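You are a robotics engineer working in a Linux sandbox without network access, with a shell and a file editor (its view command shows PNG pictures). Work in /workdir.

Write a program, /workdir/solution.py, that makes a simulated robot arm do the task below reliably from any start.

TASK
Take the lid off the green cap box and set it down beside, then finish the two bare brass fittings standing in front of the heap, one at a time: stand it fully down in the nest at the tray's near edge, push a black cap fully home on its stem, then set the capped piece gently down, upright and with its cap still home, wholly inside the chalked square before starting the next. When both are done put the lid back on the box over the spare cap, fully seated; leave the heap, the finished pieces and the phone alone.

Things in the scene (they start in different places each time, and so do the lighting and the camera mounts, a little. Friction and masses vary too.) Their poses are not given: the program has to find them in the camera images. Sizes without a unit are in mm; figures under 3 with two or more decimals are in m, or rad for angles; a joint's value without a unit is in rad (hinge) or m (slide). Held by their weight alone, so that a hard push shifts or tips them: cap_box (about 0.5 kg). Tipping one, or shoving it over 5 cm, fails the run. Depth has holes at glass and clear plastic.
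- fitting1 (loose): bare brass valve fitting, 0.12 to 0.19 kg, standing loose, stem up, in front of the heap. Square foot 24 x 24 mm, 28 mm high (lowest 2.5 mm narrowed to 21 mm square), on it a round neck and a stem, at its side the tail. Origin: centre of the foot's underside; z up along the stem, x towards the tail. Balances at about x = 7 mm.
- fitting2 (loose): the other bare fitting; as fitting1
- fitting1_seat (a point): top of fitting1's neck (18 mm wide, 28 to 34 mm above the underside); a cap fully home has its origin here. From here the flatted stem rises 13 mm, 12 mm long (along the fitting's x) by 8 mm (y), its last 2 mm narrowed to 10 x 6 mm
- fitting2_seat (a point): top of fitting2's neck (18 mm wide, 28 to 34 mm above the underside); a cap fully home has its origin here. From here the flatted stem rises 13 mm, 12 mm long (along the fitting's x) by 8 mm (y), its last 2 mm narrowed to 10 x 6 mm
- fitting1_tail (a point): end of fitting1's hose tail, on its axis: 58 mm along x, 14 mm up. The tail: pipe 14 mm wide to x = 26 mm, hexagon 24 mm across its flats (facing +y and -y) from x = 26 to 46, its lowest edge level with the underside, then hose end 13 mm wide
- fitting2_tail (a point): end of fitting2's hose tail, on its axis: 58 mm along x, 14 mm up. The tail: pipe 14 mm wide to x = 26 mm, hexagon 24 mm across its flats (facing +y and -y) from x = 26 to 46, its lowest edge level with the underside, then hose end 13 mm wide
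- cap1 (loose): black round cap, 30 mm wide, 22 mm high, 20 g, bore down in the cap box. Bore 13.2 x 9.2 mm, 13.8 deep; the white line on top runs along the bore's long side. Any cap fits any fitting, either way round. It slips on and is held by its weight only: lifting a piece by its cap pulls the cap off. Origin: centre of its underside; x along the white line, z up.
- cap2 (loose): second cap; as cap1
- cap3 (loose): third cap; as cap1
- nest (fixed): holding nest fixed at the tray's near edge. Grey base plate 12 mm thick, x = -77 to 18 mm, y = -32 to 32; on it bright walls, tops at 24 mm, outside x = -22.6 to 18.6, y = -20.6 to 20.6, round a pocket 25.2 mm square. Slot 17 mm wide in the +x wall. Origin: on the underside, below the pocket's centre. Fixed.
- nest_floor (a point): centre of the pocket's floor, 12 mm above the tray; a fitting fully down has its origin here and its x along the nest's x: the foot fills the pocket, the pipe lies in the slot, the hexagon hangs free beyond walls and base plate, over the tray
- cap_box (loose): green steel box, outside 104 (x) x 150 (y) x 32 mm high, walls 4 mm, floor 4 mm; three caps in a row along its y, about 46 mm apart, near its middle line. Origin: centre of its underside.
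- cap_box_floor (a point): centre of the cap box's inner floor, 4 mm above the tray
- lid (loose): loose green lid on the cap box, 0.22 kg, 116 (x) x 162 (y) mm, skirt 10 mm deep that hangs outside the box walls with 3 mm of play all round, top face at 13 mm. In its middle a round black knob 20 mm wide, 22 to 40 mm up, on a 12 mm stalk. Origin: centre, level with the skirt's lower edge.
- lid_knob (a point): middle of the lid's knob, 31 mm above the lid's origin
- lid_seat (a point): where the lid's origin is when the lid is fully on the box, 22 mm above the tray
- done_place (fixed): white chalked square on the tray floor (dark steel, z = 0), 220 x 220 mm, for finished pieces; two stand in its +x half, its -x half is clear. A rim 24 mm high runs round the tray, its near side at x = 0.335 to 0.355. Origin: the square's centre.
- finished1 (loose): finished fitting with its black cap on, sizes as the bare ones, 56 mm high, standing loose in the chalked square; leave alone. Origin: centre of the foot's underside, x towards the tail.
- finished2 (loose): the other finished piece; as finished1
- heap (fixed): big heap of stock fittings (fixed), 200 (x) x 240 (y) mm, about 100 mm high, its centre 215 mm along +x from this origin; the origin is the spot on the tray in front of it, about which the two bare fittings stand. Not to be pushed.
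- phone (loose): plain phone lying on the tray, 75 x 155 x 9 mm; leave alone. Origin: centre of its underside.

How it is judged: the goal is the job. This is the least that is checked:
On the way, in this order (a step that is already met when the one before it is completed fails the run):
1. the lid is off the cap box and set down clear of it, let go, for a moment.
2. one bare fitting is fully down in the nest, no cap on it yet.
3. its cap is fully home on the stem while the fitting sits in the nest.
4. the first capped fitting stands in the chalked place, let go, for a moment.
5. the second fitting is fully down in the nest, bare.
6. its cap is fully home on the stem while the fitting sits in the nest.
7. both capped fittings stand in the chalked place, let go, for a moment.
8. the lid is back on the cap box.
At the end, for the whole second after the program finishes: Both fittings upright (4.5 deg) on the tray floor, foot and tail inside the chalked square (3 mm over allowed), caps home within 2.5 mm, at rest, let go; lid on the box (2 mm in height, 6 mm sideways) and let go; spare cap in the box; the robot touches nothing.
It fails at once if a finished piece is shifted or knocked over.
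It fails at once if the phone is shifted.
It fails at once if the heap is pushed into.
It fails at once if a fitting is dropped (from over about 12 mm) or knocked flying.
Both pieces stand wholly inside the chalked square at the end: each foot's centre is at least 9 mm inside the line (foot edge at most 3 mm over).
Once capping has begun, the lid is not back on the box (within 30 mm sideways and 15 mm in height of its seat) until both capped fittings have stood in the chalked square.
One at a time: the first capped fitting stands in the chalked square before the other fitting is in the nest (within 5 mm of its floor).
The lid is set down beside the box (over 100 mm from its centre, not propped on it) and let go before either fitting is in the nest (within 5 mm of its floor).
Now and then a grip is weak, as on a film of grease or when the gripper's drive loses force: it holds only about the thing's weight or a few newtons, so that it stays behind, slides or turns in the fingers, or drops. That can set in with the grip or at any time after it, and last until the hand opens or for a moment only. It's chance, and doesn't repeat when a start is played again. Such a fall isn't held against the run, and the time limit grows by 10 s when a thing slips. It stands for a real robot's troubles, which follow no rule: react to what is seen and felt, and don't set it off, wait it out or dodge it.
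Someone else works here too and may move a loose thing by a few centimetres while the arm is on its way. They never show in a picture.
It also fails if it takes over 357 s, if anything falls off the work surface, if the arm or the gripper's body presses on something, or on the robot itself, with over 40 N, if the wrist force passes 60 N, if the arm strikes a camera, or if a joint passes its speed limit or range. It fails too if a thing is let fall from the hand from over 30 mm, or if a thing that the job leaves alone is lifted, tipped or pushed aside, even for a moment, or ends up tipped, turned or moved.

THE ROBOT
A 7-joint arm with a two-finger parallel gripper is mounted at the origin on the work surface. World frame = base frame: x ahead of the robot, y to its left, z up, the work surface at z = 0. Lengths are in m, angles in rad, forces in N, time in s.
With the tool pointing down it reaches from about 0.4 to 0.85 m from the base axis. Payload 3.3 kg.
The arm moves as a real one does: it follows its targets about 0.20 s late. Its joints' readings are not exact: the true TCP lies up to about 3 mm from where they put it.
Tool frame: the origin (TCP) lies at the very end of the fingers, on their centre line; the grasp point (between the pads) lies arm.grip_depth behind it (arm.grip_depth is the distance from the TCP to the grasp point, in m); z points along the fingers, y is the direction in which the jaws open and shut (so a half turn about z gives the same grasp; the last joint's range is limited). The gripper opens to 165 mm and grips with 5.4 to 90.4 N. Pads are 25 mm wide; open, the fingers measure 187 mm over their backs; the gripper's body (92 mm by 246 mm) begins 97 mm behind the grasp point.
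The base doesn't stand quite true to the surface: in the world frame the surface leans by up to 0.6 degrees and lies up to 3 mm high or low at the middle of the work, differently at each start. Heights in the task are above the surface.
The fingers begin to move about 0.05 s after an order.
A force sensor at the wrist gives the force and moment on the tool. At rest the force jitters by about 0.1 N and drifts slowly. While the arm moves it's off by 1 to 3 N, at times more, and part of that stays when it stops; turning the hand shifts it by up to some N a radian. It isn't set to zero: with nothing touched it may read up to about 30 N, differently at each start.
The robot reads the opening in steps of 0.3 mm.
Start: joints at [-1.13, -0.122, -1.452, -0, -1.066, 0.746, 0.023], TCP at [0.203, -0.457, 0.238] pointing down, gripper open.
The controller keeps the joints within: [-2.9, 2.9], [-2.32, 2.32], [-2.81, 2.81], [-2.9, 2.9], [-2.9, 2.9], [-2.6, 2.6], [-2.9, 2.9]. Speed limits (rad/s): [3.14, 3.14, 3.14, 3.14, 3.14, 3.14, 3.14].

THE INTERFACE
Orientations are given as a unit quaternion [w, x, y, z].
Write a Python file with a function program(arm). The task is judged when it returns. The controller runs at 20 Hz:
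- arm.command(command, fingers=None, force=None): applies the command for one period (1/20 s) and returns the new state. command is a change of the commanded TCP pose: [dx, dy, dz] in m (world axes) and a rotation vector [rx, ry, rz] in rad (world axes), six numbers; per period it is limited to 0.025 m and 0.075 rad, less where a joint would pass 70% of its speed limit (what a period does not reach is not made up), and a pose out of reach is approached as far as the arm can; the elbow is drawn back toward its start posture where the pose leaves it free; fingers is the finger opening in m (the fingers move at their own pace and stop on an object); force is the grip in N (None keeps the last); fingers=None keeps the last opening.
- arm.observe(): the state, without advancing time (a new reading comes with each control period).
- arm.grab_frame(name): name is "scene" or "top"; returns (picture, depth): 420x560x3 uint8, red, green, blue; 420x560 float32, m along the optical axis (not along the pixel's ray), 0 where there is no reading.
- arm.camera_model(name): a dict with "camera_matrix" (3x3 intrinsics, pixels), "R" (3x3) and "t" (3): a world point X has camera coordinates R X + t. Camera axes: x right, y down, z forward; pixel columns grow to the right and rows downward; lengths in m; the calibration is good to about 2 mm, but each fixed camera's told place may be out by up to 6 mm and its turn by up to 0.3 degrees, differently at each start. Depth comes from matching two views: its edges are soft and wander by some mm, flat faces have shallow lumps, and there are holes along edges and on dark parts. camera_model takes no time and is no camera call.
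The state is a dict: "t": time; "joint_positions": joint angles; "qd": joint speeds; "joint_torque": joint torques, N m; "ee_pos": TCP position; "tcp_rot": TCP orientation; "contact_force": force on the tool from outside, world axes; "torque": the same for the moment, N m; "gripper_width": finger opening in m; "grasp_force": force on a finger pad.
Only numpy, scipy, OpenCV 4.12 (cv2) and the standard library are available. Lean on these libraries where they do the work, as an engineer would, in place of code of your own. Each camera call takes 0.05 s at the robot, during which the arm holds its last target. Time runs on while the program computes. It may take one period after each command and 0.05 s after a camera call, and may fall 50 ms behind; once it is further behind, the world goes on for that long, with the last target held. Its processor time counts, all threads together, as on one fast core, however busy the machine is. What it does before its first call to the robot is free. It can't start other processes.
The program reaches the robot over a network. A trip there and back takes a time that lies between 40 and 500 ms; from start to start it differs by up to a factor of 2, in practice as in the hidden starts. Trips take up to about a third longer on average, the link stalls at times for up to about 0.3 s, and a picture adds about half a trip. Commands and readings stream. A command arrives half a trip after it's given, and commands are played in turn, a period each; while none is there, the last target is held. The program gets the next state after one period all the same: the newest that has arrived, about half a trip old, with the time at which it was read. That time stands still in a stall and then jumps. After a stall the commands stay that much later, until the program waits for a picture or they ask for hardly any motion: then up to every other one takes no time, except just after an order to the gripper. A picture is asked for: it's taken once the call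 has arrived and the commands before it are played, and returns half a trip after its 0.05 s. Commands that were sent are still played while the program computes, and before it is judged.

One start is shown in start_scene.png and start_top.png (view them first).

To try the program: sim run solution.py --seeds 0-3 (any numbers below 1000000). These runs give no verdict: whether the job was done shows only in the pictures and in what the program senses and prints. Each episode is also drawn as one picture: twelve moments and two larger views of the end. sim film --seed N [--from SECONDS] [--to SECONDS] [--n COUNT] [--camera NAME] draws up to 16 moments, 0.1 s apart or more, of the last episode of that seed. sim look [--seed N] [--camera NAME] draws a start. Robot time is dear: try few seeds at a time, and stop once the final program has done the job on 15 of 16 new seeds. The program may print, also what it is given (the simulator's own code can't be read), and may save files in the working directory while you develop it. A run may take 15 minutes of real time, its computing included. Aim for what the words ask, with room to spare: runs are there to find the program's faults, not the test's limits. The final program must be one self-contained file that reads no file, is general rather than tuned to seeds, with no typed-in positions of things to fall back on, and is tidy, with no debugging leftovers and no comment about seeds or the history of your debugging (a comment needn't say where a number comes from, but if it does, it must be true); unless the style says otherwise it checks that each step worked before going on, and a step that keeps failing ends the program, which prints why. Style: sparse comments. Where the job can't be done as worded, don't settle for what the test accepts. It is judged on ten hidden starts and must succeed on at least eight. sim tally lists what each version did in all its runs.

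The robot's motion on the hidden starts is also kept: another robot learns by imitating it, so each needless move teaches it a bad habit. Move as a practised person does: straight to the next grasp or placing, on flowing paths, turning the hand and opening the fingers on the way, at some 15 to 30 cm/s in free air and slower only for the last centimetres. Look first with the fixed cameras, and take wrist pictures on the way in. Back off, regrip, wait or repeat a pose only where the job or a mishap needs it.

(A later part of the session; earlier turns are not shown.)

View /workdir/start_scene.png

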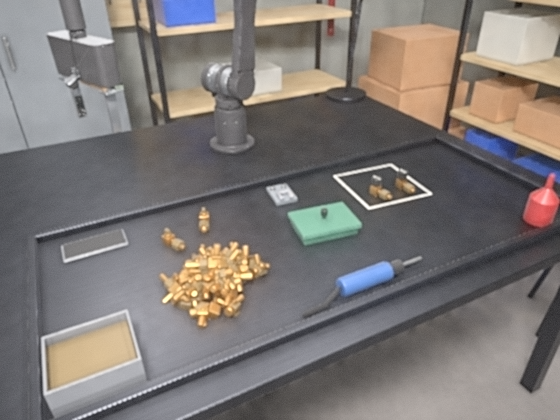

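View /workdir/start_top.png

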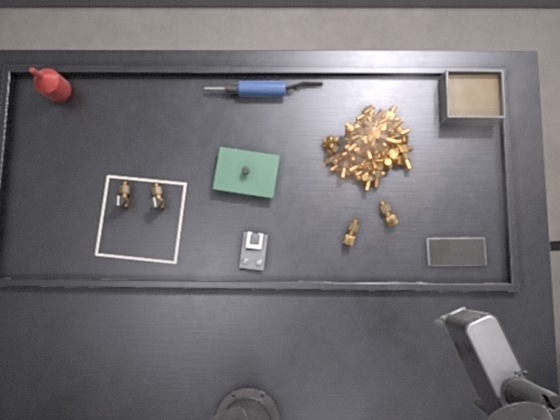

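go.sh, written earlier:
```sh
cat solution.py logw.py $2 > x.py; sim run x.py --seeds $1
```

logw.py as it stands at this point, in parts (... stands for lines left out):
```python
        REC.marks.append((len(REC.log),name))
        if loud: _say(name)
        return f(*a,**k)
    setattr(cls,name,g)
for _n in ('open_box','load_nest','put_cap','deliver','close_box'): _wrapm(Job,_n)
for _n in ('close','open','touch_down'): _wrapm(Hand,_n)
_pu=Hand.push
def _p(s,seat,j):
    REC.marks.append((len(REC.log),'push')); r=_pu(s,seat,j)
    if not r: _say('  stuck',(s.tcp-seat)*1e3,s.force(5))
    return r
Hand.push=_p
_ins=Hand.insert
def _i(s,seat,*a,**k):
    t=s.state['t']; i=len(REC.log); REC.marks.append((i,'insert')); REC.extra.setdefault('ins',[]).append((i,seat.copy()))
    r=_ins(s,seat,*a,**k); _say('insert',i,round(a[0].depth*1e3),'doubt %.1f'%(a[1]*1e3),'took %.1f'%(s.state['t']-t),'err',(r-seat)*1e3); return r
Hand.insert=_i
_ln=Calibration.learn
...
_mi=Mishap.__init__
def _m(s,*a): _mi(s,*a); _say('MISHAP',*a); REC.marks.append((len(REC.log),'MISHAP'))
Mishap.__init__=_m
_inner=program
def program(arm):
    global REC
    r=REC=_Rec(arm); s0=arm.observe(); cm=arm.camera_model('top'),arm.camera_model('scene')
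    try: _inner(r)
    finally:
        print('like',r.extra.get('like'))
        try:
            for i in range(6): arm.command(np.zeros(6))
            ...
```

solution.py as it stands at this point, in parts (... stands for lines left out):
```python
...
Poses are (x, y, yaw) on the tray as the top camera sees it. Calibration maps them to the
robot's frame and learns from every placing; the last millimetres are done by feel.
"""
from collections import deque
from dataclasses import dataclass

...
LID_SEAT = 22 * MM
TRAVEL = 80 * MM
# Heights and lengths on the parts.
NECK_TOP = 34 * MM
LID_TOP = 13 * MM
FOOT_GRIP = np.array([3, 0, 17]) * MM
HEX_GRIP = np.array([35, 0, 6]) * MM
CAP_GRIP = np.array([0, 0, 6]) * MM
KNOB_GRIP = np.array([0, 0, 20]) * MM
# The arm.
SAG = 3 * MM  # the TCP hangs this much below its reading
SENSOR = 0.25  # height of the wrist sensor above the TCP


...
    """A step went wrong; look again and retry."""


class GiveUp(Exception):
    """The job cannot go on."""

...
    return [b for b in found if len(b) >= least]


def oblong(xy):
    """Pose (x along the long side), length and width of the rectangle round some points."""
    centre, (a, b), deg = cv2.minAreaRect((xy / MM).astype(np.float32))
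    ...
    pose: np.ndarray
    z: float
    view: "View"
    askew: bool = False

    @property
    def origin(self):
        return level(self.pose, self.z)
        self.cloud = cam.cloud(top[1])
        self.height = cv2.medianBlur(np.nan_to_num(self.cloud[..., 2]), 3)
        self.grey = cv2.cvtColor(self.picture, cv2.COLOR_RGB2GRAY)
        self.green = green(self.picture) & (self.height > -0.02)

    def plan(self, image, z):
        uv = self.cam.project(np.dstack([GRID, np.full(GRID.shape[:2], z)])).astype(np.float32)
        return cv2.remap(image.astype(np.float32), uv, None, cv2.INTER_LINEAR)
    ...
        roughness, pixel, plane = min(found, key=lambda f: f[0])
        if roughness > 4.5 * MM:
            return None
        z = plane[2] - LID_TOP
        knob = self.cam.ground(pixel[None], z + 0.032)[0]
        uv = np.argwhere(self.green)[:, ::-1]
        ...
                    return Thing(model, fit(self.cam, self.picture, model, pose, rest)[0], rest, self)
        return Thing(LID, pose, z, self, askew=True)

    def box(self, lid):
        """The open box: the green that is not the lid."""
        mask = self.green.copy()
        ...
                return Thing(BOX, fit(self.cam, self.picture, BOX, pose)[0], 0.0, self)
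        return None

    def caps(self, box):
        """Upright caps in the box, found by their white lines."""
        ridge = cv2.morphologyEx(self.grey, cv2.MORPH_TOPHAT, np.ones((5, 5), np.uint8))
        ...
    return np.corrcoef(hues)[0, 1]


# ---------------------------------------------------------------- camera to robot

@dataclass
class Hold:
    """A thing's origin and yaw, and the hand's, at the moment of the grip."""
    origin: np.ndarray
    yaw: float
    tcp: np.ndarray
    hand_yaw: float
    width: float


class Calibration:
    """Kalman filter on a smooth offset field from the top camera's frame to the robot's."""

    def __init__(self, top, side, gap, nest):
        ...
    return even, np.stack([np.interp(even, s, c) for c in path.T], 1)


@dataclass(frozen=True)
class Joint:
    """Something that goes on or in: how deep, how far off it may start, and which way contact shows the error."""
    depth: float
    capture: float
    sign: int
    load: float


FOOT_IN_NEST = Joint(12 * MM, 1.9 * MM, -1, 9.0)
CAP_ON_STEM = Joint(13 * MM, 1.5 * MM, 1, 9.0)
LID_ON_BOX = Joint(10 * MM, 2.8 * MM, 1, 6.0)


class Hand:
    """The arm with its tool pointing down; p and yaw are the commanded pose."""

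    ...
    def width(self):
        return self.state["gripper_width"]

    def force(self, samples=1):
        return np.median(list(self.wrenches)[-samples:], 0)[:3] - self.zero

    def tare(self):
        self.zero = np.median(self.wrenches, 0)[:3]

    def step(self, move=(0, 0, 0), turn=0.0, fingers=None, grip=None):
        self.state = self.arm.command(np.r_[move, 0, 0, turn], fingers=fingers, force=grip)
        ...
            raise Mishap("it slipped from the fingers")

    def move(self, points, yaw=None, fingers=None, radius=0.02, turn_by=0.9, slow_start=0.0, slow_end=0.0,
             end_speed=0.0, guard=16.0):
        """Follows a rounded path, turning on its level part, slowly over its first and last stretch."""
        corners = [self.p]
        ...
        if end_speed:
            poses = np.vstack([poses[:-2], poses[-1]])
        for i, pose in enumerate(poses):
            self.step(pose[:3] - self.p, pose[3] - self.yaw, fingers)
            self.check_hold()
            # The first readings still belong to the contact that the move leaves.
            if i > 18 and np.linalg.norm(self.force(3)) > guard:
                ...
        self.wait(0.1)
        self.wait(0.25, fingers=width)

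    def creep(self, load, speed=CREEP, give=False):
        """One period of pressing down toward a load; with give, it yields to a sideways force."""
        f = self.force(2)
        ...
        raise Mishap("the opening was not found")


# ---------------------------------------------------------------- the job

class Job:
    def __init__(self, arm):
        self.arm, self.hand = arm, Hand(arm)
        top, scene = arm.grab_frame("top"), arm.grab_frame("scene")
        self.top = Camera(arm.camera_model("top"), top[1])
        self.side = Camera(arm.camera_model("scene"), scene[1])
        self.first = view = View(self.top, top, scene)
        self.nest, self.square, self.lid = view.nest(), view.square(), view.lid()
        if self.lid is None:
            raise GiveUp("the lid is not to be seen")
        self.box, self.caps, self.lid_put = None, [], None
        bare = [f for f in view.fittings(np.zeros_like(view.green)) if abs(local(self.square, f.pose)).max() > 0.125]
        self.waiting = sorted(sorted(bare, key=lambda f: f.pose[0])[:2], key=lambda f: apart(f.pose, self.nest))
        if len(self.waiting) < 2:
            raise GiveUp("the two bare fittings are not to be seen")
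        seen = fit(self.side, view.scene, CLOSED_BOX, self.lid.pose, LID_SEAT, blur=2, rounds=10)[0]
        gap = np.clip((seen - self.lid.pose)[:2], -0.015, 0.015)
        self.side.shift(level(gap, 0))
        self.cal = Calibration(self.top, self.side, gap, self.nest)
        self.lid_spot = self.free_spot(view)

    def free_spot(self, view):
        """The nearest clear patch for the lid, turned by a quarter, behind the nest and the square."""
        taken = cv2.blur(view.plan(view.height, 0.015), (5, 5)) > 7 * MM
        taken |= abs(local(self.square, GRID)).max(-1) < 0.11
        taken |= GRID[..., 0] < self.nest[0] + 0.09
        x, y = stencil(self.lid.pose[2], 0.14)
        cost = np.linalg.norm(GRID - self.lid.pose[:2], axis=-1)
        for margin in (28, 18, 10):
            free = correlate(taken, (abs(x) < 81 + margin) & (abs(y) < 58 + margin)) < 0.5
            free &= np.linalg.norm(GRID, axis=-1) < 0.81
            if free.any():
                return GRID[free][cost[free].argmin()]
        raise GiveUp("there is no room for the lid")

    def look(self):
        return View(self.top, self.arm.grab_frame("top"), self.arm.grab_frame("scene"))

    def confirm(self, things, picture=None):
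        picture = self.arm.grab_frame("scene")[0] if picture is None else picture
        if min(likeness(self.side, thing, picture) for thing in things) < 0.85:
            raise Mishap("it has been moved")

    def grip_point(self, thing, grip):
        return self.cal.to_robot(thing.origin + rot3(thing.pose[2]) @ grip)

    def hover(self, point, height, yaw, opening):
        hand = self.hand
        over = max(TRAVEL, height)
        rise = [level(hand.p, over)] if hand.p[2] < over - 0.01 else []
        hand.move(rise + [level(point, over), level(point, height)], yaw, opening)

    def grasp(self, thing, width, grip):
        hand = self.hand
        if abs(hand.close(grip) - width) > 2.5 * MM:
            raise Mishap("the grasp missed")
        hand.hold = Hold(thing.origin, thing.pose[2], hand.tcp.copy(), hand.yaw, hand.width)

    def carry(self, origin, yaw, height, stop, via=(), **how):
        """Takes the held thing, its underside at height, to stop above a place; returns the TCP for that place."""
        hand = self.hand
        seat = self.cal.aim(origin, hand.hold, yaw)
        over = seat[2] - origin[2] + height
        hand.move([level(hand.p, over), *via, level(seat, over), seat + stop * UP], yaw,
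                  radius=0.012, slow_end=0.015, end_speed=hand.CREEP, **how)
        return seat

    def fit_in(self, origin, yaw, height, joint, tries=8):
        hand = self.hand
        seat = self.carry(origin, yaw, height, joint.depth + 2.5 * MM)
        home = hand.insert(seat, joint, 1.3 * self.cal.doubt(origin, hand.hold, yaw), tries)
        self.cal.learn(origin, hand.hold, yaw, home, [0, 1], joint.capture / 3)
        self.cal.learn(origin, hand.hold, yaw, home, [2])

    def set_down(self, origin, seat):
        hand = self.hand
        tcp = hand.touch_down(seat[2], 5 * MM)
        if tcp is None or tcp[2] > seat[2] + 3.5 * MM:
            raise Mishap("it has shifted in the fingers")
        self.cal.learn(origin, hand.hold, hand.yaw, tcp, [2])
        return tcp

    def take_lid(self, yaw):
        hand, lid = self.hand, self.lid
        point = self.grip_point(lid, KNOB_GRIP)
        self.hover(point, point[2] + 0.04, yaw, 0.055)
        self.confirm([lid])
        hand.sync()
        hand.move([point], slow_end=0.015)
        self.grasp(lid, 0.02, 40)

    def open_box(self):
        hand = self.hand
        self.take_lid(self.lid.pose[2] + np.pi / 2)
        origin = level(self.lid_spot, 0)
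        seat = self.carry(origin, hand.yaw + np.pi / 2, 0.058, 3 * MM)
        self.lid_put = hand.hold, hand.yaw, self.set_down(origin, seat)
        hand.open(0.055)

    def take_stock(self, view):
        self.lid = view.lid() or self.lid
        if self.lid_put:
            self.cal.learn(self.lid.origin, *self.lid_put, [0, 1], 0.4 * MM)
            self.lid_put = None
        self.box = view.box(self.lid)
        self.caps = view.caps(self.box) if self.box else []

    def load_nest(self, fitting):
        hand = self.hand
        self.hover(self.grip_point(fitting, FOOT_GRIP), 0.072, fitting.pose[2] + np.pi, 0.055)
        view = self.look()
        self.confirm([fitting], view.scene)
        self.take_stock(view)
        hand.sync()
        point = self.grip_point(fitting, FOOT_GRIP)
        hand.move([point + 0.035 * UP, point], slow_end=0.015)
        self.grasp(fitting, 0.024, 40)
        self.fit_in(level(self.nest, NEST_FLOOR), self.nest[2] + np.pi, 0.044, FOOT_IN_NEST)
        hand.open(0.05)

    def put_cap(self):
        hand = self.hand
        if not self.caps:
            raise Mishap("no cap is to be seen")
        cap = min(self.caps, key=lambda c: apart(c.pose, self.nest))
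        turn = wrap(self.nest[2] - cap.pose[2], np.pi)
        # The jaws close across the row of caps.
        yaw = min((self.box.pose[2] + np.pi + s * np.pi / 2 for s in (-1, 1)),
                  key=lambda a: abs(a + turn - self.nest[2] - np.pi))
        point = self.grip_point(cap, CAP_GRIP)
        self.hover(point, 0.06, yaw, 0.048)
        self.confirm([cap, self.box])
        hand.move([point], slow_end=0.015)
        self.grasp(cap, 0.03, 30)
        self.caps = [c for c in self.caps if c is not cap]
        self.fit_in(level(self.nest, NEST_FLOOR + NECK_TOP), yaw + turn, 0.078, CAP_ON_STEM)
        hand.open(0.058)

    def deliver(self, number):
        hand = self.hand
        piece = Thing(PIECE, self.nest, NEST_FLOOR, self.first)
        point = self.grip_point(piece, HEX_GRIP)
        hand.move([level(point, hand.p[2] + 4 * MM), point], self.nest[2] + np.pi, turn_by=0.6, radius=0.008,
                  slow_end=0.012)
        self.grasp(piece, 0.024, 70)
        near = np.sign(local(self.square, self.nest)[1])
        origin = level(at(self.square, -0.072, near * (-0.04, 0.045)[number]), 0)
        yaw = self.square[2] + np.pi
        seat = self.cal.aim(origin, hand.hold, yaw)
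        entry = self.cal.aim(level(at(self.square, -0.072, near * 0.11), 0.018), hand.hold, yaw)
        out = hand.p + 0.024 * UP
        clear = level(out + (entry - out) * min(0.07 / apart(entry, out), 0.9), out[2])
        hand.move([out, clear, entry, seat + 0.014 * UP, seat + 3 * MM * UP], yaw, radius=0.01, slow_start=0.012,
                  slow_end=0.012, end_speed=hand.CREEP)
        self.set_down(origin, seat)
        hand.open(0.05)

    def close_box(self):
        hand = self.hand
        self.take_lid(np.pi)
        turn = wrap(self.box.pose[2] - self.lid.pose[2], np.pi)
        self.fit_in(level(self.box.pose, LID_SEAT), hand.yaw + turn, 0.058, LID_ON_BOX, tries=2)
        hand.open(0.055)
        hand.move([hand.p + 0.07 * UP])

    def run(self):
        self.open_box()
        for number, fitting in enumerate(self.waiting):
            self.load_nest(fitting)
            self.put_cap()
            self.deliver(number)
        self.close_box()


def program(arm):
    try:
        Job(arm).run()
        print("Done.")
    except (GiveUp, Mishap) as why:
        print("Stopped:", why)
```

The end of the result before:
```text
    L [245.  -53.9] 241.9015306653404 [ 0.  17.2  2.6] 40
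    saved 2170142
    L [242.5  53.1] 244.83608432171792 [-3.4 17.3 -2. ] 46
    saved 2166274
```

```bash
cd /workdir; python3 - <<'E'
s=open('solution.py').read()
s=s.replace("SENSOR = 0.25 ","SENSOR = 0.245 ").replace("np.array([3, 0, 17])","np.array([4, 0, 17])")
s=s.replace('''class GiveUp''','''class Unsure(Mishap):
    """The held thing rests on something, but not as expected; it can be let go there."""


class GiveUp''')
s=s.replace("NECK_TOP = 34 * MM\n","NECK_TOP = 34 * MM\nSTEM_TOP = 47 * MM\nCAP_HEIGHT = 22 * MM\n")
s=s.replace("    askew: bool = False\n","    askew: bool = False\n")

# ---- vision
a=s.index("        z = plane[2] - LID_TOP"); b=s.index("    def box(self")
s=s[:a]+'''        knob = self.cam.ground(pixel[None], plane[2] + 0.02)[0]
        uv = np.argwhere(self.green)[:, ::-1]
        P = self.cloud[self.green] - level(knob, 0)
        A = np.c_[P[:, :2], np.ones(len(P))]
        for _ in range(3):
            face = (np.linalg.norm(P[:, :2], axis=1) < 0.105) & (abs(P[:, 2] - A @ plane) < 0.007)
            plane = np.linalg.lstsq(A[face], P[face, 2], rcond=None)[0]
        pose = np.r_[knob, wrap(oblong(self.cam.ground(uv[face], plane[2]))[0][2] - np.pi / 2, np.pi)]
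        z = plane[2] - LID_TOP
        if np.linalg.norm(plane[:2]) < 0.06:
            for model, rest in ((LID, 0.0), (CLOSED_BOX, LID_SEAT)):
                if abs(z - rest) < 5.5 * MM:
                    return Thing(model, fit(self.cam, self.picture, model, pose, rest)[0], rest, self)
        return Thing(LID, pose, z, self, askew=True, slope=plane[:2])

'''+s[b:]
s=s.replace("    askew: bool = False\n","    askew: bool = False\n    slope: np.ndarray = None\n")
a=s.index("    def caps(self"); b=s.index("# ---------------------------------------------------------------- camera to robot")
s=s[:a]+'''    def cap(self, xy, z):
        """The cap near a point: upright if its white line shows, else askew."""
        u, v = np.round(self.cam.project(level(xy, z + CAP_HEIGHT))).astype(int)
        near = np.s_[v - 8:v + 9, u - 8:u + 9]
        ridge = cv2.morphologyEx(self.grey[near], cv2.MORPH_TOPHAT, np.ones((5, 5), np.uint8))
        ridge = ridge * ~(self.green[near] | self.brass[near])
        for blob in blobs(ridge > max(30, 0.5 * ridge[3:-3, 3:-3].max()), 8):
            pose, length, width = oblong(self.cam.ground(blob + (u - 8, v - 8), z + CAP_HEIGHT))
            if 0.018 < length < 0.033 and width < 0.009 and apart(pose, xy) < 0.009:
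                return Thing(CAP, fit(self.cam, self.picture, CAP, pose, z, blur=0.8, luma=1)[0], z, self)
        return Thing(CAP, np.r_[xy, 0], z, self, askew=True)

    def caps(self, box):
        """The caps in the box: the round holes in its green."""
        inside = (abs(local(box.pose, self.cam.ground(np.argwhere(~self.green)[:, ::-1], 0.02))) < (0.047, 0.07)).all(1)
        mask = ~self.green
        mask[mask] = inside
        depth = cv2.distanceTransform(mask.astype(np.uint8), cv2.DIST_L2, 5)
        depth = cv2.GaussianBlur(depth, (0, 0), 1)
        found = []
        while depth.max() > 2.8 and len(found) < 3:
            v, u = np.unravel_index(depth.argmax(), depth.shape)
            found.append(self.cap(self.cam.ground(np.array([[u, v]]), BOX_FLOOR + 0.014)[0], BOX_FLOOR))
            cv2.circle(depth, (int(u), int(v)), 9, 0, -1)
        return found

    def outline(self, thing):
        sketch = Sketch(self.cam, self.picture, thing.model, thing.pose, thing.z, 1.0, 0)
        mask = np.zeros_like(self.green)
        mask[sketch.window] = sketch.cover(thing.pose)[:, 0].reshape(sketch.h, sketch.w) < 0.5
        return mask

    def fittings(self, mask):
        """The fittings among the brass in a mask that stand on the tray, bare."""
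        found = []
        for blob in blobs(self.brass & mask, 70):
            pose, length, width = oblong(self.cam.ground(blob, 0.018))
            if 0.05 < length < 0.095 and width < 0.045:
                pose = max(both_ends(pose, 0.023), key=lambda p: self.peak(p, 0.008, 0.035))
                pose, misfit = fit(self.cam, self.picture, FITTING, pose)
                if misfit < 0.3:
                    found.append(Thing(FITTING, pose, 0.0, self))
        return found

    def piece(self, blob, nest):
        """A fitting in whatever state a mishap has left it."""
        pose, length, _ = oblong(self.cam.ground(blob, 0.018))
        options = [fit(self.cam, self.picture, FITTING, p) for p in both_ends(pose, length / 2 - 0.014)]
        pose, misfit = min(options, key=lambda o: o[1] - 10 * self.peak(o[0], 0.008, 0.035))
        on_nest = abs(local(nest, pose) - (-0.029, 0)) < (0.052, 0.037)
        floor = NEST_FLOOR if on_nest.all() else 0.0
        height = self.peak(pose, 0.012, floor + 0.04) - floor
        model = PIECE if height > 0.047 and not self.cap(pose[:2], floor + NECK_TOP).askew else FITTING
        if floor:
            pose, misfit = fit(self.cam, self.picture, model, pose, floor)
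            if apart(pose, nest) < 4 * MM and abs(wrap(pose[2] - nest[2])) < 0.12:
                return Thing(model, nest, floor, self)
            floor = np.clip(self.peak(pose, 0.008, 0.05) - (0.056 if model is PIECE else 0.038), 0.004, 0.026)
        pose, misfit = fit(self.cam, self.picture, model, pose, floor)
        return Thing(model, pose, floor, self, askew=floor > 0)


def both_ends(pose, distance):
    return [np.r_[at(pose, -distance * s), wrap(pose[2] + (s < 0) * np.pi)] for s in (1, -1)]


def likeness(cam, thing, picture, hidden):
    """How well a thing's patch of the scene picture matches that of when it was measured."""
    sketch = Sketch(cam, picture, thing.model, thing.pose, thing.z, 1.5, 0)
    mask = (sketch.cover(thing.pose)[:, 0] < 0.95) & ~hidden[sketch.window].ravel()
    if mask.sum() < 30:
        return 1.0
    hues = []
    for image in (thing.view.scene, picture):
        ycc = cv2.cvtColor(image[sketch.window].astype(np.float32), cv2.COLOR_RGB2YCrCb)
        ycc = cv2.GaussianBlur(ycc, (0, 0), 1).reshape(-1, 3)[mask]
        hue = (ycc[:, 1:] - 0.5) / (ycc[:, :1] + 20)
        hues.append((hue - hue.mean(0)).ravel())
    return np.corrcoef(hues)[0, 1]


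'''+s[b:]
s=s.replace("""        self.green = green(self.picture) & (self.height > -0.02)
""","""        self.green = green(self.picture) & (self.height > -0.02)
        self.brass = brass(self.picture) & (self.height > -0.02)
""")
s=s.replace('''    width: float


class Calibration''','''    width: float
    refuge: np.ndarray  # where to put it down if the step fails


class Calibration''')

# ---- insertion
a=s.index("@dataclass(frozen=True)"); b=s.index("class Hand:")
s=s[:a]+'''@dataclass(frozen=True)
class Mating:
    depth: float  # from the rim to the seat
    play: float
    lever: float  # from the wrist sensor to the held thing's underside
    sign: int  # 1 if the opening lies toward the point of contact, -1 if away from it


FOOT_IN_NEST = Mating(12 * MM, 0.6 * MM, SENSOR + FOOT_GRIP[2] - 1 * MM, -1)
CAP_ON_STEM = Mating(13 * MM, 0.6 * MM, SENSOR + CAP_GRIP[2], 1)
LID_ON_BOX = Mating(10 * MM, 3 * MM, SENSOR + KNOB_GRIP[2], 1)


'''+s[b:]
s=s.replace('''    def force(self, samples=1):
        return np.median(list(self.wrenches)[-samples:], 0)[:3] - self.zero

    def tare(self):
        self.zero = np.median(self.wrenches, 0)[:3]
''','''    def wrench(self, samples):
        return np.mean(list(self.wrenches)[-samples:], 0) - self.zero

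    def force(self, samples):
        return self.wrench(samples)[:3]

    def tare(self):
        self.zero = np.median(self.wrenches, 0)
''')
a=s.index("    def creep(self"); b=s.index("# ---------------------------------------------------------------- the job")
s=s[:a]+'''    def creep(self, load, sideways=(0, 0), speed=CREEP):
        """One period of moving down, or of pressing with about the load once something bears."""
        fz = self.force(2)[2]
        if fz < 2.5:
            down = speed
        elif self.tcp[2] - self.p[2] > 0.25 * MM * load:
            down = -12 * MM
        else:
            down = np.clip((load - fz) * 0.35 * MM, -speed, speed)
        self.step(np.r_[sideways, -down] * DT)
        self.check_hold()

    def follow_zero(self):
        if np.linalg.norm(self.force(1)) < 2:
            self.zero = self.zero + 0.2 * self.wrench(1)

    def touch_down(self, expected, beyond, speed=CREEP):
        """Creeps down until something bears; returns the TCP there, or None if nothing does."""
        self.tare()
        while self.tcp[2] > expected - beyond and self.p[2] > expected - beyond - 0.012:
            if self.tcp[2] > expected + 2 * MM:
                self.follow_zero()
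            if self.force(2)[2] > 2.2:
                return self.tcp.copy()
            self.creep(5.0, speed=speed)
        return None

    def yielding(self, above):
        """Sideways speed that gives way to a sideways force."""
        f = self.force(3)[:2]
        size = np.linalg.norm(f) + 1e-9
        return f / size * np.clip((size - above) * 0.5 * MM, 0, 5 * MM)

    def find_opening(self, seat, mating):
        """Presses down; while the thing stands on the rim, slides it the way the wrist's moment points."""
        start, borne = self.p.copy(), 0
        while (z := self.tcp[2] - seat[2]) > mating.depth - 4.5 * MM:
            if z > mating.depth + 0.5 * MM:
                self.follow_zero()
            sideways = np.zeros(2)
            fx, fy, fz, mx, my, _ = self.wrench(5)
            if min(fz, self.force(2)[2]) > 3.0:
                if z > mating.depth + 4 * MM:
                    raise Mishap("it hangs too low in the fingers")
                borne += 1
                contact = np.array([-my - mating.lever * fx, mx - mating.lever * fy]) / fz
                sideways = mating.sign * contact / max(np.linalg.norm(contact), 4 * MM) * 3.5 * MM + self.yielding(7.0)
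            if borne > 100 or apart(self.p, start) > 0.012 or self.p[2] < seat[2] - 0.01:
                return False
            self.creep(7.0, sideways)
        if borne:
            self.step(level(self.tcp - self.p, 0))
        return True

    def press_home(self, seat, mating):
        """Returns the TCP over the seat, and at it, once the thing has run in freely and stopped there."""
        drag, free, load = [], self.tcp.copy(), 8.0
        for _ in range(160):
            z, fz = self.tcp[2] - seat[2], self.force(2)[2]
            if fz < 2.0:
                free = self.tcp.copy()
            if z > 2.5 * MM:
                drag.append(fz)
                load = min(load + 0.2 * (fz > 5), 16.0)
            elif fz > 4.0 or (fz > 2.2 and z < -1.5 * MM):
                if np.median(drag[-8:] or [0]) > 2.0:
                    raise Unsure("it went in stiffly or slid in the fingers")
                return level(free, self.tcp[2])
            if z < -3.5 * MM:
                raise Unsure("it slid in the fingers")
            self.creep(load, self.yielding(1.0))
        raise Unsure("it stopped short")

    def insert(self, seat, mating):
        for _ in range(3):
            self.tare()
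            if self.find_opening(seat, mating):
                return self.press_home(seat, mating)
            if np.linalg.norm(self.force(5)[:2]) > 7 and self.tcp[2] < seat[2] + mating.depth - 1.5 * MM:
                raise Unsure("it is caught in the opening")
            self.nudge(self.tcp - self.p + 7 * MM * UP, 0.4)
            self.wait(0.3)
            self.nudge(level(seat - self.p, 0) / 2, 0.3)
            self.wait(0.8)
        raise Mishap("the opening was not found")


'''+s[b:]

a=s.index("class Job:")
s=s[:a]+'''class Job:
    def __init__(self, arm):
        self.arm, self.hand = arm, Hand(arm)
        top, scene = arm.grab_frame("top"), arm.grab_frame("scene")
        self.top = Camera(arm.camera_model("top"), top[1])
        self.side = Camera(arm.camera_model("scene"), scene[1])
        view = View(self.top, top, scene)
        self.nest, self.square, self.lid = view.nest(), view.square(), view.lid()
        if self.lid is None:
            raise GiveUp("the lid is not to be seen")
        bare = [f for f in view.fittings(view.brass) if abs(local(self.square, f.pose)).max() > 0.125]
        self.waiting = sorted(sorted(bare, key=lambda f: f.pose[0])[:2], key=lambda f: apart(f.pose, self.nest))
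        if len(self.waiting) < 2:
            raise GiveUp("the two bare fittings are not to be seen")

        seen = fit(self.side, view.scene, CLOSED_BOX, self.lid.pose, LID_SEAT, blur=2, rounds=10)[0]
        gap = np.clip((seen - self.lid.pose)[:2], -0.015, 0.015)
        self.side.shift(level(gap, 0))
        self.cal = Calibration(self.top, self.side, gap, self.nest)

        movable = grown(np.any([view.outline(t) for t in [self.lid] + self.waiting], 0), 5)
        self.fixed_brass = grown(view.brass & ~movable, 1)
        self.fixed_height = view.height * ~movable
        self.terrain = view.plan(self.fixed_height, 0.03)
        self.lid_spot = self.free_spot(view)

        self.piece, self.finished = self.waiting.pop(0), []
        self.box, self.caps, self.strays = None, [], []
        self.lid_aside, self.lid_put, self.nest_checked, self.closed = False, None, True, False

    def free_spot(self, view):
        """The nearest clear patch for the lid, turned by a quarter, behind the nest and the square."""
        taken = cv2.blur(view.plan(view.height, 0.015), (5, 5)) > 7 * MM
        taken |= abs(local(self.square, GRID)).max(-1) < 0.11
        taken |= GRID[..., 0] < self.nest[0] + 0.09
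        x, y = stencil(self.lid.pose[2], 0.14)
        cost = np.linalg.norm(GRID - self.lid.pose[:2], axis=-1)
        for margin in (28, 18, 10):
            free = correlate(taken, (abs(x) < 81 + margin) & (abs(y) < 58 + margin)) < 0.5
            free &= np.linalg.norm(GRID, axis=-1) < 0.81
            if free.any():
                return np.r_[GRID[free][cost[free].argmin()], self.lid.pose[2] + np.pi / 2]
        raise GiveUp("there is no room for the lid")

    # ---- looking

    def look(self):
        return View(self.top, self.arm.grab_frame("top"), self.arm.grab_frame("scene"))

    def confirm(self, things, picture=None):
        """Checks in the scene picture, past the fingers, that things are still where they were measured."""
        picture = self.arm.grab_frame("scene")[0] if picture is None else picture
        state = self.arm.observe()
        tcp = 2 * state["ee_pos"] - self.cal.to_robot(state["ee_pos"])
        hidden = np.zeros(picture.shape[:2], np.uint8)
        for y in np.array([-1, 1]) * (state["gripper_width"] / 2 + 6 * MM):
            corners = np.mgrid[-0.02:0.02:2j, y - 0.013:y + 0.013:2j, -0.005:0.11:2j].reshape(3, -1).T
            uv = self.side.project(corners @ rot3(self.hand.yaw).T + tcp)
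            cv2.fillConvexPoly(hidden, cv2.convexHull(np.round(uv).astype(np.int32)), 1)
        if min(likeness(self.side, thing, picture, hidden > 0) for thing in things) < 0.87:
            raise Mishap("it has been moved")

    def take_stock(self, view):
        self.lid = view.lid() or self.lid
        if self.lid_put:
            self.cal.learn(self.lid.origin, *self.lid_put, [0, 1], 0.4 * MM)
            self.lid_put = None
        box = view.box(self.lid)
        if box:
            self.box, self.caps = box, view.caps(box)

    def survey(self):
        """Draws back out of the cameras' way and finds everything anew."""
        hand = self.hand
        bearing = 0.87 * (1 if hand.p[1] > 0.05 else -1)
        self.hover(level(0.47 * rot2(bearing)[:, 0], 0), 0.15, np.pi, 0.055)
        hand.wait(0.2)
        view = self.look()
        hand.sync()
        if view.lid() is None:
            raise GiveUp("the lid is lost")
        self.lid_put = None
        self.take_stock(view)
        if self.piece:
            self.find_piece(view)
        self.find_strays(view)
        if self.piece or not self.box:
            self.lid_aside = self.lid.z == 0 and apart(self.lid.pose, self.lid_spot) < 0.06
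        else:
            off = abs(local(self.box.pose, self.lid.pose)).max()
            self.closed = self.lid.z == LID_SEAT and off < 4.5 * MM
            self.lid_aside = self.lid.z == 0

    def find_piece(self, view):
        mask = ~self.fixed_brass & (view.height < 0.095) & (view.cloud[..., 0] > 0.34)
        for done in self.finished:
            mask &= ~grown(view.outline(done), 3)
        for i, other in enumerate(self.waiting):
            outline = view.outline(other)
            if view.brass[outline].mean() < 0.8:
                other = min(view.fittings(mask) or [other], key=lambda f: apart(f.pose, other.pose))
                self.waiting[i], outline = other, view.outline(other)
            mask &= ~grown(outline, 3)
        found = blobs(view.brass & mask, 50)
        if not found:
            raise GiveUp("the fitting is lost")
        self.piece = view.piece(max(found, key=len), self.nest)

    def find_strays(self, view):
        """Caps outside the box: low bumps that were not there at first."""
        self.strays = []
        capped = len(self.finished) + bool(self.piece and self.piece.model is PIECE)
        if not self.box or len(self.caps) + capped >= 3:
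            return
        known = [self.lid, self.box] + self.waiting + self.finished + [self.piece] * bool(self.piece)
        rise = cv2.blur(view.height - self.fixed_height, (3, 3))
        mask = (rise > 0.012) & ~grown(np.any([view.outline(t) for t in known], 0), 2)
        mask &= (view.height < 0.05) & (view.cloud[..., 0] > 0.36) & ~self.fixed_brass
        for blob in sorted(blobs(mask, 40), key=len)[::-1][:3 - capped - len(self.caps)]:
            xy = self.top.ground(blob, CAP_HEIGHT).mean(0)
            on_plate = (abs(local(self.nest, xy) - (-0.029, 0)) < (0.047, 0.032)).all()
            self.strays.append(view.cap(xy, NEST_FLOOR * on_plate))

    # ---- handling

    def ceiling(self, a, b, radius):
        """Height that clears the fixed things along a straight way."""
        way = np.asarray(b[:2]) - a[:2]
        along = np.clip((GRID - a[:2]) @ way / (way @ way + 1e-9), 0, 1)
        return self.terrain[np.linalg.norm(GRID - a[:2] - along[..., None] * way, axis=-1) < radius].max(initial=0) + 0.012

    def grip_point(self, thing, grip):
        return self.cal.to_robot(thing.origin + rot3(thing.pose[2]) @ grip)

    def hover(self, point, height, yaw, opening):
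        hand = self.hand
        over = max(TRAVEL, height, self.ceiling(hand.p, point, 0.05))
        rise = [level(hand.p, over)] if hand.p[2] < over - 0.01 else []
        hand.move(rise + [level(point, over), level(point, height)], yaw, opening, fingers_after=0.03 * bool(rise))

    def grasp(self, thing, widths, grip, refuge):
        hand = self.hand
        if not widths[0] * MM < hand.close(grip) < widths[1] * MM:
            raise Mishap("the grasp missed")
        hand.hold = Hold(thing.origin, hand.tcp.copy(), hand.yaw, hand.width, refuge)

    def carry(self, origin, yaw, height, radius, stop):
        """Takes the held thing, its underside at height, to stop above a place; returns the TCP for that place."""
        hand = self.hand
        seat = self.cal.aim(origin, hand.hold, yaw)
        height = max(height, self.ceiling(hand.p, seat, radius), hand.hold.origin[2] + 0.02)
        over = seat[2] - origin[2] + height
        hand.move([level(hand.p, over), level(seat, over), seat + stop * UP], yaw, radius=0.01, slow_end=0.015,
                  end_speed=hand.CREEP)
        return seat

    def fit_in(self, origin, yaw, height, radius, mating):
        hand = self.hand
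        home = hand.insert(self.carry(origin, yaw, height, radius, mating.depth + 3 * MM), mating)
        self.cal.learn(origin, hand.hold, yaw, home, [0, 1], mating.play)
        self.cal.learn(origin, hand.hold, yaw, home, [2])

    def set_down(self, origin, seat):
        hand = self.hand
        tcp = hand.touch_down(seat[2], 4.5 * MM)
        if tcp is None or tcp[2] > seat[2] + 3.5 * MM:
            self.settle(seat[2])
            raise Unsure("it has shifted in the fingers")
        self.cal.learn(origin, hand.hold, hand.yaw, tcp, [2])
        return tcp

    def settle(self, height):
        """With a light grip, lets a thing that hangs aslant lie down flat."""
        hand = self.hand
        hand.hold = None
        hand.step(grip=6.0)
        for _ in range(80):
            if hand.tcp[2] < height + 2 * MM or hand.force(3)[2] > 12:
                break
            hand.creep(14.0)

    def put_back(self):
        """Puts down whatever is still in the fingers: where it is if it has hardly moved, else at its refuge."""
        hand, hold = self.hand, self.hand.hold
        hand.hold = None
        hand.wait(0.3)
        if hand.width < 4 * MM:
            return
        seat = self.cal.aim(hold.refuge, hold, hand.yaw)
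        if apart(hand.p, hold.tcp) < 0.012:
            seat = level(hand.p, hold.tcp[2])
        above = seat + UP * (0.04 if abs(hand.width - hold.width) > 2.5 * MM else 0.018)
        over = max(hand.p[2] + 0.025, above[2]) if apart(hand.p, seat) > 0.012 else above[2]
        if hand.p[2] > above[2] or apart(hand.p, seat) > 0.012:
            hand.move([level(hand.p, over), level(seat, over), above], radius=0.01, guard=30)
        hand.wait(0.5)
        if hand.width > 4 * MM:
            hand.touch_down(seat[2], 4 * MM, speed=10 * MM)
            self.settle(seat[2])

    # ---- the steps

    def take_lid(self, yaw):
        hand, lid = self.hand, self.lid
        point = self.grip_point(lid, KNOB_GRIP + 2 * MM * UP * lid.askew)
        self.hover(point, point[2] + 0.04, yaw, 0.055)
        self.confirm([lid])
        hand.sync()
        hand.move([point], slow_end=0.015)
        self.grasp(lid, (16, 24), 40, level(self.lid_spot, 0))

    def lay_lid_aside(self):
        """The quarter turn on the way shows the camera's error in both directions."""
        hand, lid = self.hand, self.lid
        turn = wrap(self.lid_spot[2] - lid.pose[2] - 0.3, np.pi) + 0.3
        yaw = lid.pose[2] + np.pi / 2 if lid.z == LID_SEAT else np.pi - turn
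        if lid.askew and np.linalg.norm(lid.slope) > 0.08:
            middle = np.pi - turn / 2
            yaw = middle + wrap(np.arctan2(lid.slope[1], lid.slope[0]) - middle, np.pi)
        self.take_lid(yaw)
        origin = level(self.lid_spot, 0)
        droop = 0.1 * np.linalg.norm(lid.slope) + 4 * MM if lid.askew else 0.0
        seat = self.carry(origin, yaw + turn, 0.046 + droop, 0.1, 3.5 * MM + droop)
        tcp = self.set_down(origin, seat)
        if not lid.askew:
            self.lid_put = hand.hold, hand.yaw, tcp
        hand.open(0.055)
        self.lid, self.lid_aside = Thing(LID, self.lid_spot, 0.0, None), True
        if not self.piece or self.piece.z:
            self.survey()

    def take_piece(self, grip, refuge):
        hand, piece = self.hand, self.piece
        yaw = np.pi + wrap(piece.pose[2], np.pi)
        self.hover(self.grip_point(piece, grip), piece.z + 0.074, yaw, 0.055)
        view = self.look()
        self.confirm([piece], view.scene)
        self.take_stock(view)
        hand.sync()
        point = self.grip_point(piece, grip)
        hand.move([point + 0.035 * UP, point], slow_end=0.015)
        self.grasp(piece, (21.5, 27), 70 if grip is HEX_GRIP else 45, refuge)

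    def load_nest(self):
        hand, piece = self.hand, self.piece
        self.take_piece(FOOT_GRIP, piece.origin)
        self.nest_checked = False
        turn = wrap(self.nest[2] - piece.pose[2])
        self.fit_in(level(self.nest, NEST_FLOOR), hand.yaw + turn, 0.038, 0.03, FOOT_IN_NEST)
        hand.open(0.048)
        self.piece, self.nest_checked = Thing(FITTING, self.nest, NEST_FLOOR, None), True

    def room_at(self, cap, yaw):
        """Least gap between the open fingers round a cap and what stands near it."""
        corners = np.array([at([*cap.pose[:2], yaw], x, y) for x in (-0.0125, 0, 0.0125)
                            for y in (-0.035, -0.024, 0.024, 0.035)])
        gaps = [np.linalg.norm(corners - c.pose[:2], axis=1).min() - 0.015 for c in self.caps if c is not cap]
        if cap.z == BOX_FLOOR:
            return min(gaps + [((0.048, 0.071) - abs(local(self.box.pose, corners))).min()])
        return 0.012 + cap.z - 0.5 * max(cap.view.peak(c, 3 * MM, 0.02) for c in corners)

    def take_cap(self, choices, turn_of):
        """Grips one of the caps, with the jaws across the row if there is room so."""
        hand = self.hand

        def cost(choice):
            cap, yaw = choice
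            turning = abs(yaw - np.pi) + abs(yaw + turn_of(cap) - self.nest[2] - np.pi)
            across = abs(wrap(yaw - self.box.pose[2] - np.pi / 2, np.pi)) * (cap.z == BOX_FLOOR)
            return max(7 * MM - self.room_at(cap, yaw), 0) * 2000 + 4 * across + turning

        yaws = self.box.pose[2] + np.pi + np.radians(np.arange(-90, 91, 15))
        cap, yaw = min(((c, a) for c in choices for a in yaws), key=cost)
        point = self.grip_point(cap, CAP_GRIP)
        self.hover(point, 0.066, yaw, 0.048)
        if cap.z == BOX_FLOOR:
            self.confirm([cap, self.box])
        hand.move([point], slow_end=0.015)
        self.grasp(cap, (19 if cap.askew else 27, 33), 50, cap.origin)
        self.caps, self.strays = ([c for c in caps if c is not cap] for caps in (self.caps, self.strays))
        return cap

    def put_cap(self):
        hand = self.hand
        choices = [c for c in self.strays if not c.askew] or [c for c in self.caps if not c.askew]
        if not choices:
            raise Mishap("no upright cap is to be seen")

        def turn_of(cap):
            return wrap(self.nest[2] - cap.pose[2], np.pi)

        cap = self.take_cap(choices, turn_of)
        self.nest_checked = False
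        self.fit_in(level(self.nest, NEST_FLOOR + NECK_TOP), hand.yaw + turn_of(cap), 0.072, 0.02, CAP_ON_STEM)
        hand.open(0.058)
        self.piece, self.nest_checked = Thing(PIECE, self.nest, NEST_FLOOR, None), True

    def return_stray(self):
        hand = self.hand
        places = [at(self.box.pose, 0, y) for y in (0, -0.046, 0.046)]
        origin = level(max(places, key=lambda p: min([apart(p, c.pose) for c in self.caps] + [1])), BOX_FLOOR)
        cap = self.take_cap(self.strays[:1], lambda cap: 0.0)
        yaw = hand.yaw + wrap(self.box.pose[2] + np.pi / 2 - hand.yaw, np.pi)
        self.set_down(origin, self.carry(origin, yaw, 0.072, 0.02, 4 * MM))
        hand.open(0.044)
        self.caps.append(Thing(CAP, level(origin, 0), BOX_FLOOR, cap.view, askew=True))

    def check_nest(self):
        """Presses on what stands in the nest to feel whether it is down; if not, grips it again and seats it."""
        hand, capped = self.hand, self.piece.model is PIECE
        origin = level(self.nest, NEST_FLOOR + NECK_TOP * capped)
        top = self.cal.to_robot(origin + UP * (CAP_HEIGHT if capped else STEM_TOP))
        yaw = hand.yaw if apart(hand.p, top) < 0.02 else self.nest[2] + np.pi
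        hand.move([level(hand.p, max(hand.p[2], top[2] + 0.026)), top + 0.026 * UP], yaw, guard=25)
        hand.wait(0.3, fingers=0.0)
        hand.move([top + 0.017 * UP], end_speed=hand.CREEP)
        tcp = hand.touch_down(top[2], 5 * MM)
        if tcp is None:
            raise Mishap("the part is not in the nest")
        proud = tcp[2] - top[2]
        if proud > 4 * MM:
            mating, grip = (CAP_ON_STEM, CAP_GRIP) if capped else (FOOT_IN_NEST, FOOT_GRIP)
            part = Thing(None, self.nest, origin[2] + proud, None)
            hand.move([tcp + 8 * MM * UP])
            hand.wait(0.4, fingers=0.055)
            hand.move([self.grip_point(part, grip)], slow_end=0.015)
            self.grasp(part, (21.5, 33), 50, self.refuge)
            seat = hand.hold.tcp - proud * UP
            hand.move([seat + (mating.depth + 6 * MM) * UP])
            hand.wait(0.8)
            hand.insert(seat, mating)
            hand.open(0.058)
        self.nest_checked = True

    def place(self):
        near = np.sign(local(self.square, self.nest)[1])
        return level(at(self.square, -0.072, near * (-0.04, 0.045)[len(self.finished)]), 0), near

    def deliver(self):
        hand, piece = self.hand, self.piece
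        origin, near = self.place()
        if piece.view is None:
            point = self.grip_point(piece, HEX_GRIP)
            hand.move([level(point, hand.p[2] + 4 * MM), point], self.nest[2] + np.pi, turn_by=0.6, radius=0.008,
                      slow_end=0.012)
            self.grasp(piece, (21.5, 27), 70, origin)
        else:
            self.take_piece(HEX_GRIP, origin)
        yaw = hand.yaw + wrap(self.square[2] - piece.pose[2])
        seat = self.cal.aim(origin, hand.hold, yaw)
        entry = self.cal.aim(level(at(self.square, -0.072, near * 0.11), 0.018), hand.hold, yaw)
        if piece.z == NEST_FLOOR:
            out = hand.p + 0.024 * UP
            clear = level(out + (entry - out) * min(0.07 / apart(entry, out), 0.9), out[2])
            hand.move([out, clear, entry, seat + 0.014 * UP, seat + 3.5 * MM * UP], yaw, radius=0.01,
                      slow_start=0.012, slow_end=0.012, end_speed=hand.CREEP)
        else:
            self.carry(origin, yaw, 0.02, 0.04, 6 * MM)
        self.set_down(origin, seat)
        hand.open(0.05)
        self.finish(Thing(PIECE, level(origin, self.square[2]), 0.0, None))

    def finish(self, piece):
        self.finished.append(piece)
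        self.piece = self.waiting.pop(0) if self.waiting else None

    def close_box(self):
        hand, lid = self.hand, self.lid
        turn = wrap(self.box.pose[2] - lid.pose[2] + 0.3, np.pi) - 0.3
        self.take_lid(np.pi, self.box)
        self.fit_in(level(self.box.pose, LID_SEAT), hand.yaw + turn, 0.048, 0.1, LID_ON_BOX)
        hand.open(0.055)
        hand.move([hand.p + 0.07 * UP])
        self.closed = True

    def next_step(self):
        piece = self.piece
        if not self.lid_aside:
            return self.lay_lid_aside
        if any(c.askew for c in self.strays) or (self.strays and not piece):
            return self.return_stray
        if piece is None:
            return self.close_box
        if piece.z == NEST_FLOOR and not self.nest_checked:
            return self.check_nest
        if piece.model is PIECE:
            return self.deliver
        return self.put_cap if piece.z == NEST_FLOOR else self.load_nest

    def recover(self, step, why):
        hand = self.hand
        held = hand.hold
        if held and not isinstance(why, Unsure):
            self.put_back()
        if hand.width > 4 * MM:
            hand.open(min(hand.width + 0.022, 0.055))
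        if isinstance(why, Unsure) and step in (self.load_nest, self.put_cap):
            self.piece = Thing(PIECE if step == self.put_cap else FITTING, self.nest, NEST_FLOOR, None)
        else:
            self.survey()

    def run(self):
        failures = Counter()
        while not self.closed:
            step = self.next_step()
            try:
                step()
            except Mishap as why:
                name = step.__name__.replace("_", " ")
                print(f"{name}: {why}")
                failures[name, len(self.finished)] += 1
                self.recover(step, why)
                if failures[name, len(self.finished)] >= TRIES:
                    raise GiveUp(f"{name} keeps failing") from why


def program(arm):
    try:
        Job(arm).run()
        print("Done.")
    except (GiveUp, Mishap) as why:
        print("Stopped:", why)
'''
s=s.replace("from collections import deque","from collections import Counter, deque")
s=s.replace("    origin: np.ndarray\n    yaw: float\n","    origin: np.ndarray\n").replace("A thing's origin and yaw, and the hand's, at","A thing's origin and the hand's pose at")
s=s.replace("def oblong(xy):","def grown(mask, pixels):\n    return cv2.dilate(mask.astype(np.uint8), np.ones((2 * pixels + 1,) * 2, np.uint8)) > 0\n\n\ndef oblong(xy):")
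s=s.replace("end_speed=0.0, guard=16.0):","end_speed=0.0, fingers_after=0.0, guard=16.0):")
s=s.replace("""            self.step(pose[:3] - self.p, pose[3] - self.yaw, fingers)
""","""            away = np.linalg.norm(self.p - path[0]) >= fingers_after
            self.step(pose[:3] - self.p, pose[3] - self.yaw, fingers if away else None)
""")
s=s.replace("def take_lid(self, yaw):","def take_lid(self, yaw, *also):").replace("self.confirm([lid])","self.confirm([lid, *also])")
s=s.replace("""        self.grasp(piece, (21.5, 27), 70 if grip is HEX_GRIP else 45, refuge)
""","""        self.grasp(piece, (21.5, 27), 70 if grip is HEX_GRIP else 45, refuge)
        self.refuge = refuge
""").replace("""        self.caps, self.strays = ([c""","""        self.refuge = cap.origin
        self.caps, self.strays = ([c""")
open('solution.py','w').write(s)

s=open('logw.py').read()
a=s.index("_pu=Hand.push"); b=s.index("_ins=Hand.insert")
s=s[:a]+'''_fo=Hand.find_opening
def _p(s,seat,j):
    t=s.state['t']; r=_fo(s,seat,j); REC.fo=s.state['t']-t; REC.marks.append((len(REC.log),'in'))
    if not r: _say('  stuck',(s.tcp-seat)*1e3,s.force(5))
    return r
Hand.find_opening=_p
'''+s[b:]
s=s.replace("'doubt %.1f'%(a[1]*1e3),","'find %.1f'%REC.fo,").replace("('open_box','load_nest','put_cap','deliver','close_box'): _wrapm(Job,_n)","('lay_lid_aside','load_nest','put_cap','deliver','close_box'): _wrapm(Job,_n)\nfor _n in ('check_nest','return_stray','put_back'): _wrapm(Job,_n,True)")
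s=s.replace("    setattr(cls,name,g)","    g.__name__=name; setattr(cls,name,g)")
s=s.replace("_inner=program",'''_sv=Job.survey
def _d(t): return t and ('capped' if t.model is PIECE else '',t.pose*[1e3,1e3,57.3],round(t.z*1e3),'askew'*t.askew)
def _s(s):
    _sv(s); _say('survey lid',_d(s.lid),'piece',_d(s.piece),'caps',[c.askew for c in s.caps],'strays',[_d(c) for c in s.strays])
Job.survey=_s
_ji=Job.__init__
def _j(s,a):
    _ji(s,a); REC.extra['job']=dict(nest=s.nest,square=s.square,mean=s.cal.mean.copy(),middle=s.cal.middle)
Job.__init__=_j
_inner=program''')
s=s.replace("        print('like',","""        g=np.array([l[3]['grasp_force'] for l in r.log]); F=None; low=[]
        for i,l in enumerate(r.log):
            F=l[2] or F
            if i>3 and F and F>10 and 1<g[i]<.5*F and g[i-3:i].max()>.8*F and (not low or i-low[-1]>10) and abs(l[3]['gripper_width']-r.log[i-3][3]['gripper_width'])<.001: low.append(i)
        print('forcedrops',low,end=' ')
        print('like',""")
open('logw.py','w').write(s)
E
sh go.sh 0-3
```

```text
seed 0: ran (88.08 s, 1.2 s of it while the program computed)
  peaks (forces smoothed over 0.04 s; joint_speed as a share of its limit): {'wrist_N': 19.39, 'joint_speed': 0.46}
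  printed:
     13.7 #234 learn [0, 1] [-2.6  2.6] 
     16.2 #283 MISHAP it slipped from the fingers
    load nest: it slipped from the fingers
     16.2 #283 put_back
     19.6 #332 survey lid ('', array([751.1, 214.1, -86.2]), 0, '') piece ('', array([ 486.3, -228.2,   10.6]), 0, '') caps [False, False, False] strays []
     28.4 #493 insert 433 12 find 1.8 took 3.0 err [ 0.3 -0.1 -0.5]
     39.4 #703 insert 615 13 find 2.2 took 4.4 err [ 1.4 -0.8 -0.5]
     57.5 #1052 insert 994 12 find 1.6 took 2.9 err [-0.5 -0.7 -0.8]
     67.5 #1244 insert 1172 13 find 1.7 took 3.6 err [ 0.6 -1.9 -0.1]
     84.2 #1573 insert 1521 10 find 1.6 took 2.6 err [ 0.4 -1.5 -0.1]
     84.2 #1573 learn [0, 1] [ 0.4 -1.5] 
    Done.
    forcedrops [271, 762, 1584] like [1.0, 0.99, 0.99, 0.99, 0.99, 0.99, 0.99, 0.99, 0.99, 0.95]
    saved 2777123
seed 1: ran (133.87 s, 0.69 s of it while the program computed)
  peaks (forces smoothed over 0.04 s; joint_speed as a share of its limit): {'wrist_N': 16.69, 'joint_speed': 0.48}
  printed:
     13.5 #232 learn [0, 1] [-2.9 -3.8] 
     23.4 #428   stuck [-5.3 -5.4 14.1] [-0.8  0.8  9.3]
     33.7 #634   stuck [ 1.1 -2.  11. ] [ 4.1 -0.6  7. ]
     50.4 #968 MISHAP it stopped short
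    load nest: it stopped short
     50.9 #979 check_nest
     67.5 #1302   stuck [-4.6 -6.5 12. ] [ 2.5  3.7 10.8]
     76.6 #1484   stuck [ 2.5 -7.  12.7] [ 0.1 -0.2  7.2]
     82.6 #1605 insert 1169 13 find 2.5 took 21.8 err [ 2.  -2.4 -0.2]
    103.7 #2011 insert 1902 12 find 4.1 took 5.5 err [-0.6  0.4 -0.1]
    113.8 #2205 insert 2146 13 find 1.6 took 3.0 err [ 1.  1. -0.]
    130.1 #2523 insert 2472 10 find 1.5 took 2.5 err [ 1.8 -0.  -0.2]
    130.1 #2523 learn [0, 1] [ 1.8 -0. ] 
    Done.
    forcedrops [289, 2533] like [0.99, 1.0, 0.97, 0.99, 1.0, 0.99, 1.0, 0.99, 0.93]
    saved 2926943
seed 2: stopped at 49.04 s: the force at the wrist passed 60 N (49.04 s, 1.01 s of it while the program computed)
  peaks (forces smoothed over 0.04 s; joint_speed as a share of its limit): {'wrist_N': 60.19, 'joint_speed': 0.56}
  printed:
     14.8 #237 learn [0, 1] [-6.4 -1. ] 
     22.5 #390 insert 314 12 find 2.1 took 3.8 err [ 0.4 -1.5  1. ]
     33.6 #599 MISHAP it slid in the fingers
    put cap: it slid in the fingers
     34.2 #610 check_nest
     40.1 #729 MISHAP the hand met something on its way
    deliver: the hand met something on its way
     44.2 #785 survey lid ('', array([735. , 193.5,  82.6]), 0, '') piece ('', array([491.4, -26.8, -15. ]), 0, '') caps [False, False] strays [('', array([1151.6, -657.1,    0. ]), 0, 'askew')]
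     44.2 #785 return_stray
    forcedrops [277, 493] like [0.99, 1.0, 0.99, 0.99]
    saved 2615943
seed 3: ran (147.52 s, 2.2 s of it while the program computed)
  peaks (forces smoothed over 0.04 s; joint_speed as a share of its limit): {'wrist_N': 51.36, 'joint_speed': 0.53}
  printed:
     13.6 #231 learn [0, 1] [3.9 2.1] 
     25.0 #456   stuck [-1.2 -1.2  8.1] [ 2.4 -1.5  7.9]
     34.2 #641   stuck [2.6 0.6 8.2] [ 0.1 -2.1  7.2]
     43.2 #820   stuck [ 3.6 -3.4  8.2] [-5.6  1.8  5.9]
     45.0 #856 MISHAP the opening was not found
    load nest: the opening was not found
     45.0 #856 put_back
     54.1 #1016 survey lid ('', array([ 733.1, -201.5,   84. ]), 0, '') piece ('', array([517.2, 239.8,   4. ]), 0, '') caps [False, False, False] strays []
     71.8 #1353 MISHAP it stopped short
    load nest: it stopped short
     72.3 #1364 check_nest
     85.5 #1628 MISHAP it went in stiffly or slid in the fingers
    check nest: it went in stiffly or slid in the fingers
     89.8 #1694 survey lid ('', array([ 733.1, -201.4,   84. ]), 0, '') piece ('', array([ 488.1,  -24.3, -176.9]), 0, '') caps [False, False, False] strays []
    100.8 #1894 MISHAP it slid in the fingers
    load nest: it slid in the fingers
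    101.3 #1905 check_nest
    106.4 #2007 MISHAP the part is not in the nest
    check nest: the part is not in the nest
    111.1 #2083 survey lid ('', array([ 733.1, -201.4,   84. ]), 0, '') piece ('', array([ 486.7,  -59.3, -147.7]), 0, '') caps [False, False, False] strays []
    122.1 #2283 MISHAP it slid in the fingers
    load nest: it slid in the fingers
    122.7 #2294 check_nest
    127.7 #2395 MISHAP the part is not in the nest
    check nest: the part is not in the nest
    133.0 #2473 survey lid ('', array([ 733.1, -201.4,   84. ]), 0, '') piece ('', array([442.3,  38.1,   4.2]), 0, '') caps [False, False, False] strays []
    144.4 #2685   stuck [ 1.7 -2.9  8.8] [-0.8  9.9  6.1]
    144.4 #2685 MISHAP it is caught in the opening
    load nest: it is caught in the opening
    Stopped: load nest keeps failing
    forcedrops [] like [1.0, 1.0, 1.0, 1.0, 1.0, 1.0]
    saved 2983042
seed 0 drawn, picture: /workdir/pics/film_26_0.png
seed 1 drawn, picture: /workdir/pics/film_26_1.png
seed 2 drawn, picture: /workdir/pics/film_26_2.png
seed 3 drawn, picture: /workdir/pics/film_26_3.png
4 run
```

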